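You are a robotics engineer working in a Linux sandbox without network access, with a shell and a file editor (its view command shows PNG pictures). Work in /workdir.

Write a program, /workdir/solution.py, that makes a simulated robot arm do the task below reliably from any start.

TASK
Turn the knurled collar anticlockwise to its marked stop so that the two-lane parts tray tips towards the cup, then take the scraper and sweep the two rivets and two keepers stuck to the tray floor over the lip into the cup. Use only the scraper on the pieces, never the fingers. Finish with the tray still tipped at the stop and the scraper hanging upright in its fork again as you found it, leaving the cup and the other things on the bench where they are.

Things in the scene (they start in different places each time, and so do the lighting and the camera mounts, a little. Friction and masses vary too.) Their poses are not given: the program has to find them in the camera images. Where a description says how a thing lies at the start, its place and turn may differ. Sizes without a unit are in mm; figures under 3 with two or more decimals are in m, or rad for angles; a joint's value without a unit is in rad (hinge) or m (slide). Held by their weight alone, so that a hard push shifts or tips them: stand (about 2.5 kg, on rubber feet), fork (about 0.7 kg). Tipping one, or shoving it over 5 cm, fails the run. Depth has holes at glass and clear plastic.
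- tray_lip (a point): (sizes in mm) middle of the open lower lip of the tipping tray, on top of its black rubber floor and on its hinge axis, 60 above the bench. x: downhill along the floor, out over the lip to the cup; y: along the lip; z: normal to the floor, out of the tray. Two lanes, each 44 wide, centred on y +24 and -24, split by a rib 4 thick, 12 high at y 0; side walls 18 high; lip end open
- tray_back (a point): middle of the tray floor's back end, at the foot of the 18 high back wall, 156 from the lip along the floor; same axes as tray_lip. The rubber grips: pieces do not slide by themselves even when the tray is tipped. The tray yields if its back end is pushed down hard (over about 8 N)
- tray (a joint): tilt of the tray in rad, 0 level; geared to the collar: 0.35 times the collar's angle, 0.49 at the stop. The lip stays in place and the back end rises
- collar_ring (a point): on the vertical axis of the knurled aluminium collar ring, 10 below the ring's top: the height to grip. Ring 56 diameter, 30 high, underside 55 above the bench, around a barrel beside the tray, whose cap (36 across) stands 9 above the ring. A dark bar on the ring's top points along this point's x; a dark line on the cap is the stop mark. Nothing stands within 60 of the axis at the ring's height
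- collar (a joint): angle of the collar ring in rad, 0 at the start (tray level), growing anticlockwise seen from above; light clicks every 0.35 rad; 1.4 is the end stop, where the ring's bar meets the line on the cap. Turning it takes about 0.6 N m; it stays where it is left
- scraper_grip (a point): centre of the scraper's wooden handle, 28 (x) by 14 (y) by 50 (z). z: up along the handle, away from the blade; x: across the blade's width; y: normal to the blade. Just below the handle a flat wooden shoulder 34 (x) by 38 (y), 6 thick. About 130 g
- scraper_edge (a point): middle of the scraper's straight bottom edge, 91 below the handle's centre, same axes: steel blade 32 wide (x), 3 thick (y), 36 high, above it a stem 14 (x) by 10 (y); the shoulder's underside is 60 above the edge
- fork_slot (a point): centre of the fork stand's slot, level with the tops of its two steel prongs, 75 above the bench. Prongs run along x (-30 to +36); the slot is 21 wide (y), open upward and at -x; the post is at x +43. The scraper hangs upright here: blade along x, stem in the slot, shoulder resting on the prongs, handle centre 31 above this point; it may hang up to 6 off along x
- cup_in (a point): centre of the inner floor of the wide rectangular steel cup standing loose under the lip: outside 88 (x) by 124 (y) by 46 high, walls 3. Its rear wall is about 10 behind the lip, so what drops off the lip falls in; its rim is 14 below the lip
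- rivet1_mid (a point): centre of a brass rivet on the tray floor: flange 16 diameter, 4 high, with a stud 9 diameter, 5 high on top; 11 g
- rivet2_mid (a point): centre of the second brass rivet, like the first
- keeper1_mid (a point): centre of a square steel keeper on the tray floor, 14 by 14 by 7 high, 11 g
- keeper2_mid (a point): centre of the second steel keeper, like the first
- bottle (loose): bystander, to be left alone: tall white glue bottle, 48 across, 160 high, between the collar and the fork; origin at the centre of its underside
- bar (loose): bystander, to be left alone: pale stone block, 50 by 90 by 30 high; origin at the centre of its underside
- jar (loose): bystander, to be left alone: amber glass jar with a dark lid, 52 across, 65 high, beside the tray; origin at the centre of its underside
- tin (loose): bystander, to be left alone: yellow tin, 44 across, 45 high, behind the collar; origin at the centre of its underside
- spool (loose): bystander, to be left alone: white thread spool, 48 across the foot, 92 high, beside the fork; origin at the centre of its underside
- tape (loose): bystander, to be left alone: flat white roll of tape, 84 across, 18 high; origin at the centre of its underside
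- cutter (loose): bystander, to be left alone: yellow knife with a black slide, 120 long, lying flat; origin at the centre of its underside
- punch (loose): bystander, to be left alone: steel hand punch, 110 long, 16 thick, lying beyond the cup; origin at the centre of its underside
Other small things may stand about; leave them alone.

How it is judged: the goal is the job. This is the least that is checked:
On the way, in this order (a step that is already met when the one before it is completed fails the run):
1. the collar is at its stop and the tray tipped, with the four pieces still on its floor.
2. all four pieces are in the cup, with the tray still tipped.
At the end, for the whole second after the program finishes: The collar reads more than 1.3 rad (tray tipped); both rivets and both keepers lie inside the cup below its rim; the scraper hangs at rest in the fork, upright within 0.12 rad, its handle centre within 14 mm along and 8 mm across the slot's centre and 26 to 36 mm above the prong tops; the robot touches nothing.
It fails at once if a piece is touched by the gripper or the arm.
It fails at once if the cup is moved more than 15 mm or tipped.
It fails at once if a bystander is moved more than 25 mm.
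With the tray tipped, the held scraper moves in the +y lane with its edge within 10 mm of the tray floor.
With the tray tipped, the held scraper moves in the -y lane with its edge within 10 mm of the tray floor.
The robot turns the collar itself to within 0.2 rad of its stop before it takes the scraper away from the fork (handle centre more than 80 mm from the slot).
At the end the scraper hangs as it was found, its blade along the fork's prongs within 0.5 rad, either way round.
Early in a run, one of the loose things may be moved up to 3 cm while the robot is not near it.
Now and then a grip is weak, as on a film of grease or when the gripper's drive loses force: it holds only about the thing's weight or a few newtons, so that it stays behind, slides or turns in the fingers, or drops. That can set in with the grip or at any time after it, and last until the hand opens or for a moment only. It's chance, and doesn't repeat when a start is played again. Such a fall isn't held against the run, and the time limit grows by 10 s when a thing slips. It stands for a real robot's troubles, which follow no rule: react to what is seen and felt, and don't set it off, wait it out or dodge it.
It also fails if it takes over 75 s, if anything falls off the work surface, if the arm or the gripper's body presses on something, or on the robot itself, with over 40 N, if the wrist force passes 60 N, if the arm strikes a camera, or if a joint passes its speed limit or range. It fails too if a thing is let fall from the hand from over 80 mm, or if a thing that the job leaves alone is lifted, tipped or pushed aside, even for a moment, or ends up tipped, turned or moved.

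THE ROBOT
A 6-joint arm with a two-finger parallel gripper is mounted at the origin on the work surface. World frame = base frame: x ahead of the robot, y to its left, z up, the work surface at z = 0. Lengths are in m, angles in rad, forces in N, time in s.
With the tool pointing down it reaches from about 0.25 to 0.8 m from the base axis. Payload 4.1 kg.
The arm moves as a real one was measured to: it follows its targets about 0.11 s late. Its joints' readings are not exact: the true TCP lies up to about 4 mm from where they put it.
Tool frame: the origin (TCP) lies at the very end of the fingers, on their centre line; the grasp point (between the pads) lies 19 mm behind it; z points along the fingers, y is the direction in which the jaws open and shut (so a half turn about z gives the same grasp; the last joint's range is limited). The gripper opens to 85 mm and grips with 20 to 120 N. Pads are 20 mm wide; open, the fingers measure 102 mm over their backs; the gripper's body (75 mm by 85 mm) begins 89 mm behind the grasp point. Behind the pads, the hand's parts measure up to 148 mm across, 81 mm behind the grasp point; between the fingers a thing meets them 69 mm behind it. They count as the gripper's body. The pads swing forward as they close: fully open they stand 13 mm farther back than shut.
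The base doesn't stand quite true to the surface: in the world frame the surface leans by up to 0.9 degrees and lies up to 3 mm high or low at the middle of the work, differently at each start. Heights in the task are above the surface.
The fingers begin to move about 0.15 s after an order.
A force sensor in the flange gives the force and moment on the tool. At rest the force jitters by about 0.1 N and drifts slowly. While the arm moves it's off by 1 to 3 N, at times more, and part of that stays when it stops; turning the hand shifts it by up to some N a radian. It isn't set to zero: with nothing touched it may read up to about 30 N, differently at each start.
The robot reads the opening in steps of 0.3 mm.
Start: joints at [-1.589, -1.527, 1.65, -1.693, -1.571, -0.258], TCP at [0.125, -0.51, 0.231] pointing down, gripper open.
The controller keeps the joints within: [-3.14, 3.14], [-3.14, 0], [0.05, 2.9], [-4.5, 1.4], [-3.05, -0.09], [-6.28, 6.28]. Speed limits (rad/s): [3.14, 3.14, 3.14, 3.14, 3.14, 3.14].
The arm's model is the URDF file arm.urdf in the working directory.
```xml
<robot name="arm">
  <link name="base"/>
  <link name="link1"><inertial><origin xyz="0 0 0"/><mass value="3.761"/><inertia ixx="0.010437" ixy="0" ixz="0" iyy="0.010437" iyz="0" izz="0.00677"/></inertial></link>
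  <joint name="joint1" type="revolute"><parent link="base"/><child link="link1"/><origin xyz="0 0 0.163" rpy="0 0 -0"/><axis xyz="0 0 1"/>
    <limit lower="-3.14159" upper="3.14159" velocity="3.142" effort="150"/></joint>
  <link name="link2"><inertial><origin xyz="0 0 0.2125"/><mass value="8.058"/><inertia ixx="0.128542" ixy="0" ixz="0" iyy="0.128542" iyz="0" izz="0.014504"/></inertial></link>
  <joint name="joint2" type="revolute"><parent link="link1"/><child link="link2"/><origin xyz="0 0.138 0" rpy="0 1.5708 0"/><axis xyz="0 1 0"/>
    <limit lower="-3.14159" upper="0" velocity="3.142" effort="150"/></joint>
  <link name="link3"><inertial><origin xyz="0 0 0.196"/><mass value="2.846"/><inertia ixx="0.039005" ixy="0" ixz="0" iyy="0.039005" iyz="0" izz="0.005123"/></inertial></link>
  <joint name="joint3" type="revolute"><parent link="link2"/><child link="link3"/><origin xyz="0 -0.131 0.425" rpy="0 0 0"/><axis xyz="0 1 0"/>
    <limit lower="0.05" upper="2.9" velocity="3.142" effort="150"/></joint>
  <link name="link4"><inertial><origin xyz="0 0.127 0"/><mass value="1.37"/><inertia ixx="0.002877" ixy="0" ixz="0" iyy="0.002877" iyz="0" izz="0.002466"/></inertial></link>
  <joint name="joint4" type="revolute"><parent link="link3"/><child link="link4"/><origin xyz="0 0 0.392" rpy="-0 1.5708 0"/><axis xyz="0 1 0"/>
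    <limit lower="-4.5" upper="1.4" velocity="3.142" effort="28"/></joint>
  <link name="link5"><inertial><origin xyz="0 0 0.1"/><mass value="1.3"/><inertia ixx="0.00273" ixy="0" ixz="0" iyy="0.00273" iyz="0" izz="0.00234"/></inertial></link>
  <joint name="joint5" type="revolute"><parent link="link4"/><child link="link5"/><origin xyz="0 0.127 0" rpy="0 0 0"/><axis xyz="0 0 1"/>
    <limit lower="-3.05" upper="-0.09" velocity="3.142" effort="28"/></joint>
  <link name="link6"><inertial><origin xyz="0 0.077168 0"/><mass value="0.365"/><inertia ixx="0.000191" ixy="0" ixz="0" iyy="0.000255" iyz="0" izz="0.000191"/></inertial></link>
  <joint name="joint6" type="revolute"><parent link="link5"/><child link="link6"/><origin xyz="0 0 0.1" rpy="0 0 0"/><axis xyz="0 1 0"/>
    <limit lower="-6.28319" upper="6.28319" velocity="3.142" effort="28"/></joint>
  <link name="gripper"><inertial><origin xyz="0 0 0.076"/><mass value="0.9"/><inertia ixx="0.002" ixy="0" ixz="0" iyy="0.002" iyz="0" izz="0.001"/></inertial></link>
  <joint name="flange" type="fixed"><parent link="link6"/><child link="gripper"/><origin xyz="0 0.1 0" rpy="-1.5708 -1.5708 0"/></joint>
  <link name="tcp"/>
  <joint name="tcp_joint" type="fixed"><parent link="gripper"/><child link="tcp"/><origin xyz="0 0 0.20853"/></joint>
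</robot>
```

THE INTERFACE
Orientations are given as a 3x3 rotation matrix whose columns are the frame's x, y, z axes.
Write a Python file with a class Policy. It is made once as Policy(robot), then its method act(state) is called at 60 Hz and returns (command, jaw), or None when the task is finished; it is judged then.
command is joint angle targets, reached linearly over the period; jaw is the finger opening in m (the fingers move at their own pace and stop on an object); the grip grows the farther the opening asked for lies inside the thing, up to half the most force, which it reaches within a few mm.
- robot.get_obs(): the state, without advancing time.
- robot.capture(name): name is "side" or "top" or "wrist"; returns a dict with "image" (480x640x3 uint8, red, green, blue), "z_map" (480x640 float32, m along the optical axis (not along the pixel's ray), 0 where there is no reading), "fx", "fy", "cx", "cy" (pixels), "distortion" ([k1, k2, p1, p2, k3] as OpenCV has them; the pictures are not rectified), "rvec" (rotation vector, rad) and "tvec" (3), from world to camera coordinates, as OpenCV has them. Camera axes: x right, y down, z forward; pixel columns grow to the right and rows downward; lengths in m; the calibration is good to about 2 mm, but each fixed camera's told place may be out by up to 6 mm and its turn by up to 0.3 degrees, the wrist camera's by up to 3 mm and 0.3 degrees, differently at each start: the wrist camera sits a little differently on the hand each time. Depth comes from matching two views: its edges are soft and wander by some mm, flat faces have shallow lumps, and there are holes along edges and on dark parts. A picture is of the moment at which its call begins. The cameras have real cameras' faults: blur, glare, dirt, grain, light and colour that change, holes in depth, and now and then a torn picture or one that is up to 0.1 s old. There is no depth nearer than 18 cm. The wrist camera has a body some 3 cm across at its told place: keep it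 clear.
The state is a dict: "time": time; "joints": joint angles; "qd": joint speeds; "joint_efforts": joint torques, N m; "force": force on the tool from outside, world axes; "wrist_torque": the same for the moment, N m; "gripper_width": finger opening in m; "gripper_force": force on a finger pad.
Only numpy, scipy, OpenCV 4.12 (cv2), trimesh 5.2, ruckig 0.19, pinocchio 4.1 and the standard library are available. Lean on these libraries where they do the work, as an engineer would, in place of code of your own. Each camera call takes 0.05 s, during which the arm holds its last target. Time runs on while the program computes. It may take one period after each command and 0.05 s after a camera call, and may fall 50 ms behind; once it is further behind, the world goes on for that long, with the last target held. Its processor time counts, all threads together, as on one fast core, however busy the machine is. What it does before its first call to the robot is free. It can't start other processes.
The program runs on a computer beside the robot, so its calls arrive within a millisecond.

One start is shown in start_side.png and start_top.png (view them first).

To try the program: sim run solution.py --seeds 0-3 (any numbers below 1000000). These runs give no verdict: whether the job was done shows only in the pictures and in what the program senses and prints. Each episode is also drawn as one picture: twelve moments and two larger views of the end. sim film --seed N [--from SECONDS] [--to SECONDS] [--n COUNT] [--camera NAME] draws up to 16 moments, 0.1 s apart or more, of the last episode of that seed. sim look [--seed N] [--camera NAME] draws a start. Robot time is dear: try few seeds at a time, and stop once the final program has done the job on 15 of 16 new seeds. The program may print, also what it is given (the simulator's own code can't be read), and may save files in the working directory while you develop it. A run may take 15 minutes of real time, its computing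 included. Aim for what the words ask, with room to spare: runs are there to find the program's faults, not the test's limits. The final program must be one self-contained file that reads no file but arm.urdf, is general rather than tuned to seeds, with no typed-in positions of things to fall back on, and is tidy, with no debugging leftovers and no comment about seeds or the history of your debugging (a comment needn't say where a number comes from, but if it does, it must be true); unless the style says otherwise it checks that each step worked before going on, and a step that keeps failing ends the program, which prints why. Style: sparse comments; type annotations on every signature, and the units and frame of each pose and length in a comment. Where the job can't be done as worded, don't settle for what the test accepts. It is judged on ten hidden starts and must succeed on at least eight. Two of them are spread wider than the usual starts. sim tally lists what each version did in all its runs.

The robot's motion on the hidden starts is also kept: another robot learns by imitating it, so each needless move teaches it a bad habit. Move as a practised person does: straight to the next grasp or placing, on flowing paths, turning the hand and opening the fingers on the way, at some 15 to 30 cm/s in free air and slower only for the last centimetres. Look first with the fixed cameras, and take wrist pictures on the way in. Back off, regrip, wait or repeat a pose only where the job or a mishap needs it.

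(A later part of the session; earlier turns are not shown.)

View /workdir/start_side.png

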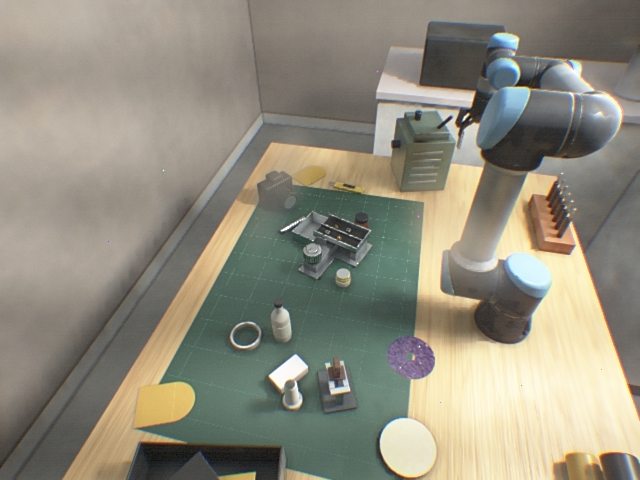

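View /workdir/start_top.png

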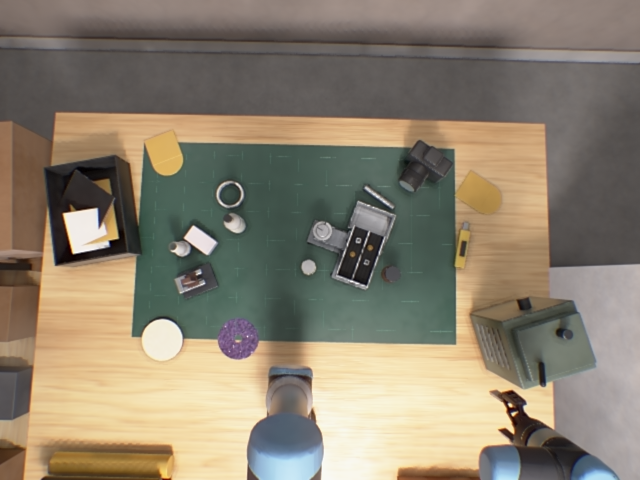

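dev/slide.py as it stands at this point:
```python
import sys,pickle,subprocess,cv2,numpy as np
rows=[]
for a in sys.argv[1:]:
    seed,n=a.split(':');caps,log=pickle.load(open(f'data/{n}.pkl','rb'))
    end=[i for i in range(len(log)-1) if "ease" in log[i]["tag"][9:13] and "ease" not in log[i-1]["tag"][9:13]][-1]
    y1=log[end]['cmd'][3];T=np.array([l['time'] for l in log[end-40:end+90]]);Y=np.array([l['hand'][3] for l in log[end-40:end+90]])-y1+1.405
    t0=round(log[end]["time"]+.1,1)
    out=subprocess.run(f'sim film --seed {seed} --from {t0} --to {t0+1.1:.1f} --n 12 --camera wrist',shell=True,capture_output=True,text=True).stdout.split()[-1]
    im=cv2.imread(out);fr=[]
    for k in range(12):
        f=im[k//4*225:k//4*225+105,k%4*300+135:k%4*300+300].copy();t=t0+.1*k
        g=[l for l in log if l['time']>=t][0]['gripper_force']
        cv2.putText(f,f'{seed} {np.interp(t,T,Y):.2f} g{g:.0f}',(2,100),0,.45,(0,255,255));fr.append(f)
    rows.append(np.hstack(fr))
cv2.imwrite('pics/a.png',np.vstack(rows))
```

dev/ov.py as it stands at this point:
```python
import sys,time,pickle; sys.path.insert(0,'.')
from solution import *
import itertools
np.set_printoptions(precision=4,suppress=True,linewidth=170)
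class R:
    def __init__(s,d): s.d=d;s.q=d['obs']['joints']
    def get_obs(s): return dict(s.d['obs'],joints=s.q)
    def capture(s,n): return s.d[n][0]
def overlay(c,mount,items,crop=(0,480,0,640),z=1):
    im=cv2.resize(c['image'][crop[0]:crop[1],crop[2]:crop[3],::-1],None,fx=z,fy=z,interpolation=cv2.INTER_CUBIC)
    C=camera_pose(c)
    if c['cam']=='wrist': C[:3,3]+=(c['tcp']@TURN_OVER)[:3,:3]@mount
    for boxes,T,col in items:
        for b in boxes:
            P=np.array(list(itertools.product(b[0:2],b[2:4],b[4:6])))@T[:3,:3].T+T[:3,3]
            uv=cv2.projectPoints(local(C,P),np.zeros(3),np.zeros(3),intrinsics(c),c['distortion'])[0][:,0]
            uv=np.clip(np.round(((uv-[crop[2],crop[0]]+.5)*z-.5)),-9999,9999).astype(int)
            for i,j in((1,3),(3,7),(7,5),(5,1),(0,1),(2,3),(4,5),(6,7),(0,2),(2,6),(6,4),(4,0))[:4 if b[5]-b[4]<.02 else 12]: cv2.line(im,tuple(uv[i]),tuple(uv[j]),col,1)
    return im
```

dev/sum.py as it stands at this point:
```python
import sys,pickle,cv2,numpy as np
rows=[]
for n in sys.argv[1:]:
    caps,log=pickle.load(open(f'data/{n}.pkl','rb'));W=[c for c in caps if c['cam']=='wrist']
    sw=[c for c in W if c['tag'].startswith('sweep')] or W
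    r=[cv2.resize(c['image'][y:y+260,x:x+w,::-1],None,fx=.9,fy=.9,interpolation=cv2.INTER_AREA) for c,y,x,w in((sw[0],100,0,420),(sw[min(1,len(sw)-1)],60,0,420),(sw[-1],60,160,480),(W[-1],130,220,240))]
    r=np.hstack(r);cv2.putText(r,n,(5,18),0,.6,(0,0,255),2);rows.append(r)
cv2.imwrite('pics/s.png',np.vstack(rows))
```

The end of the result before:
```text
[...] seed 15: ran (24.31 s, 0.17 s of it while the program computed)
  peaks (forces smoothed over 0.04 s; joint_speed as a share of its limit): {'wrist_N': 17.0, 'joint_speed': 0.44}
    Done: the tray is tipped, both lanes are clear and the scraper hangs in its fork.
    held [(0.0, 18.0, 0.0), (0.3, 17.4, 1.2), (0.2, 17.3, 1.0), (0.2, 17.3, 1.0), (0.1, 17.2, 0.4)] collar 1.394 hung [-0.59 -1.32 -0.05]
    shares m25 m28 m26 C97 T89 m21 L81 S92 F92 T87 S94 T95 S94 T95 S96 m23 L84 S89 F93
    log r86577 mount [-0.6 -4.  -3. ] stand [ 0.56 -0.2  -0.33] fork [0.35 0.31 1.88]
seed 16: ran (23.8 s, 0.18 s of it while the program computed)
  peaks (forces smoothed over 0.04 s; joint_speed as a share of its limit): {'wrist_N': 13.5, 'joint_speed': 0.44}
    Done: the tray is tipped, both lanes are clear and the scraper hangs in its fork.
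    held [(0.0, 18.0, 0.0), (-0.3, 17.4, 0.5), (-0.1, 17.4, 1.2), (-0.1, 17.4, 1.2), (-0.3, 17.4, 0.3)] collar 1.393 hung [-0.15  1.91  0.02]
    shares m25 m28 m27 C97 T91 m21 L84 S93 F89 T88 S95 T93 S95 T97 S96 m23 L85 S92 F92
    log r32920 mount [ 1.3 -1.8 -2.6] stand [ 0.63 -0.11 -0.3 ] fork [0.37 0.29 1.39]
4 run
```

```bash
cd /workdir; python dev/sum.py r28056 r07347 r86577 r32920; python dev/slide.py 11:r07347; cat > dev/prof.py <<'E'
from ov import *
def plot(n):
    caps,log=pickle.load(open(f'data/{n}.pkl','rb'));T=np.array([l['time'] for l in log]);H=np.array([l['hand'] for l in log]);F=np.array([l['force'] for l in log])
    im=np.full((300,1900,3),255,np.uint8);k=1900/max(T[-1],24)
    v=np.linalg.norm(np.diff(H[:,:3],axis=0),axis=1)/np.diff(T)
    for y in(0,.1,.2,.3): cv2.line(im,(0,int(290-y*900)),(1900,int(290-y*900)),(220,220,220))
    for t in range(int(T[-1])+1): cv2.putText(im,str(t),(int(t*k),12),0,.4,(0,0,0))
    for c in caps: cv2.line(im,(int(c['obs']['time']*k),15),(int(c['obs']['time']*k),300),(200,230,200))
    for y,col in((v*900,(255,0,0)),(H[1:,2]*900,(0,150,0)),((F[1:,2]-F[5,2])*8+90,(0,0,255))): cv2.polylines(im,[np.c_[T[1:]*k,290-y].astype(np.int32)],False,col)
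    # blade edge in the tray frame
    tr=[c for c in caps if c['tag'].startswith('hang')]
    if tr:
        tr=tr[0];E=np.array([local(tr['tray'],(pose(*l['hand'])@tr['held']@pose(z=EDGE_Z))[:3,3]) for l in log if l['tag'].startswith('sweep')])
        for b in TRAY[[0,4]]: cv2.rectangle(im,(int(350+b[0]*2000),int(200-b[4]*2000)),(int(350+b[1]*2000),int(200-b[5]*2000)),(0,0,0))
        cv2.polylines(im,[np.c_[350+E[:,0]*2000,200-E[:,2]*2000].astype(np.int32)],False,(200,0,200))
        print(n,[(local(tr['tray'],c['tray'][:3,3])*1000).round(1) for c in caps if c['tag'].startswith('sweep')],'xmin',E[E[:,2]<.018,0].min().round(4))
    return im
cv2.imwrite('pics/p.png',np.vstack([plot(n) for n in sys.argv[1:]]))
E
python dev/prof.py r28056 r07347 r86577 r32920
```

View /workdir/pics/s.png

View /workdir/pics/p.png

View /workdir/pics/a.png

```text
r28056 [array([ 1.5,  0.6, -0.4]), array([-2. ,  2.3, -0.1]), array([-1.3,  1.8, -0.2])] xmin -0.2599
r07347 [array([ 1.3, -0.1,  0.2]), array([-3.1,  1.4, -0.8]), array([-1.5,  1. , -0.7])] xmin -0.4507
r86577 [array([ 1.4,  0.6, -0.4]), array([-2.1,  1.8, -0. ]), array([-1.1,  1.2, -0.2])] xmin -0.3634
r32920 [array([1.2, 0.1, 0.3]), array([-1.7,  1.5, -0.9]), array([-1. ,  1. , -0.4])] xmin -0.3595
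```

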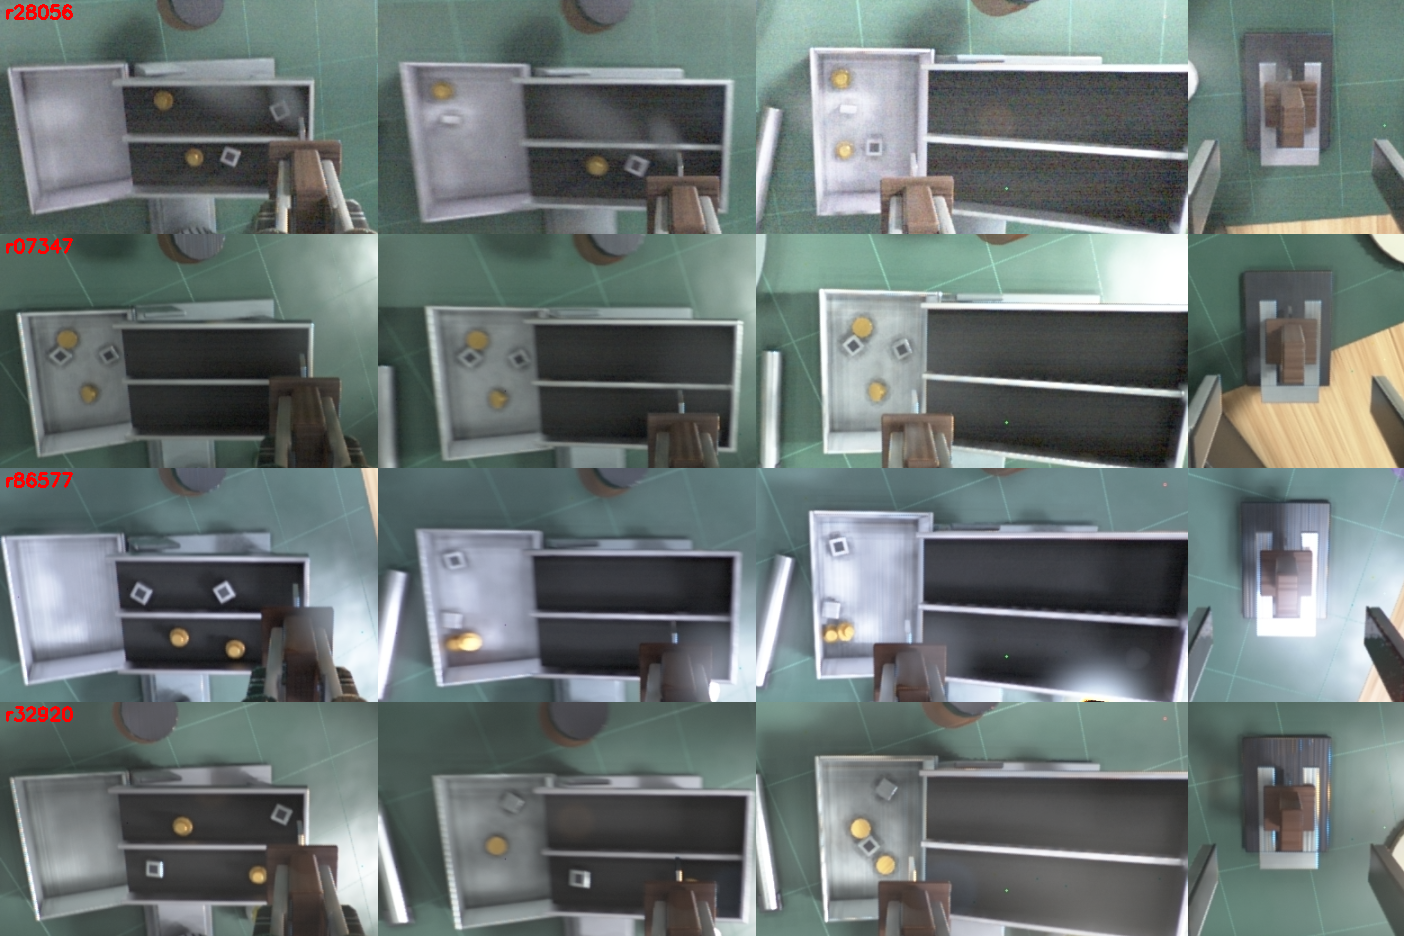

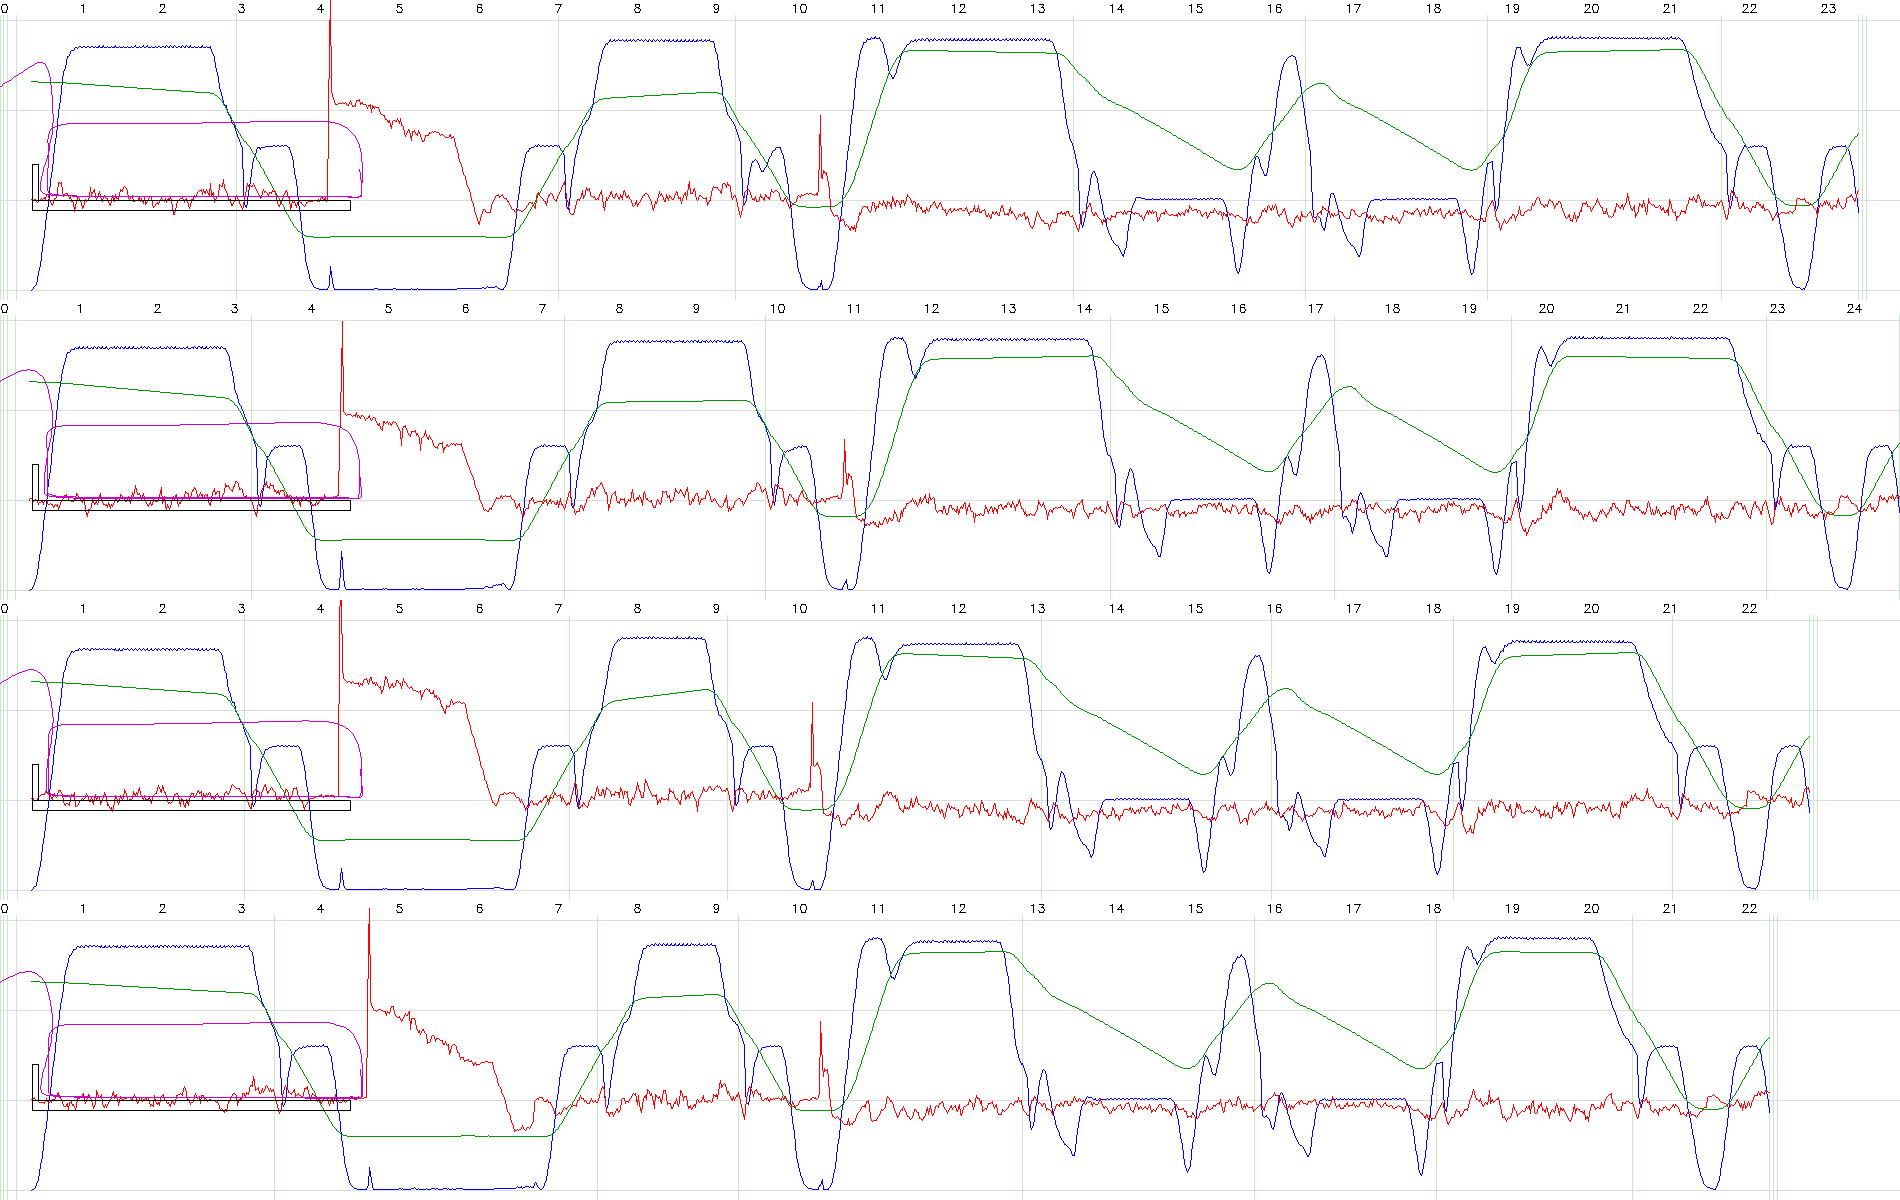

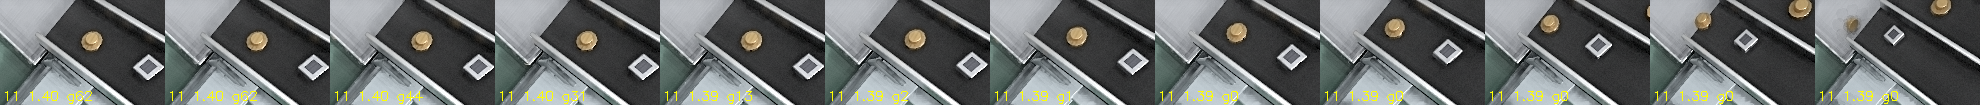

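```bash
cd /workdir; cat > dev/t6.py <<'E'
from ov import *
rows=[]
for n in sys.argv[1:]:
    caps,log=pickle.load(open(f'data/{n}.pkl','rb'));X=inv(caps[0]['tcp']@TURN_OVER)@camera_pose(caps[0]);row=[]
    I=[i for i,c in enumerate(caps) if c['tag'].startswith('sweep')][:2]
    for i in I:
        c=caps[i];nx=caps[i+1];H=camera_pose(c)@inv(X)
        row.append(overlay(c,c['mount'],[(TRAY[1:],nx['tray'],(0,0,255)),(SCRAPER[3:],H@nx['held'],(0,255,0))],(140,300,105,405),3))
    rows.append(np.hstack(row))
cv2.imwrite('pics/a.png',np.vstack(rows))
E
python dev/t6.py r28056 r07347 r86577 r32920
```

View /workdir/pics/a.png

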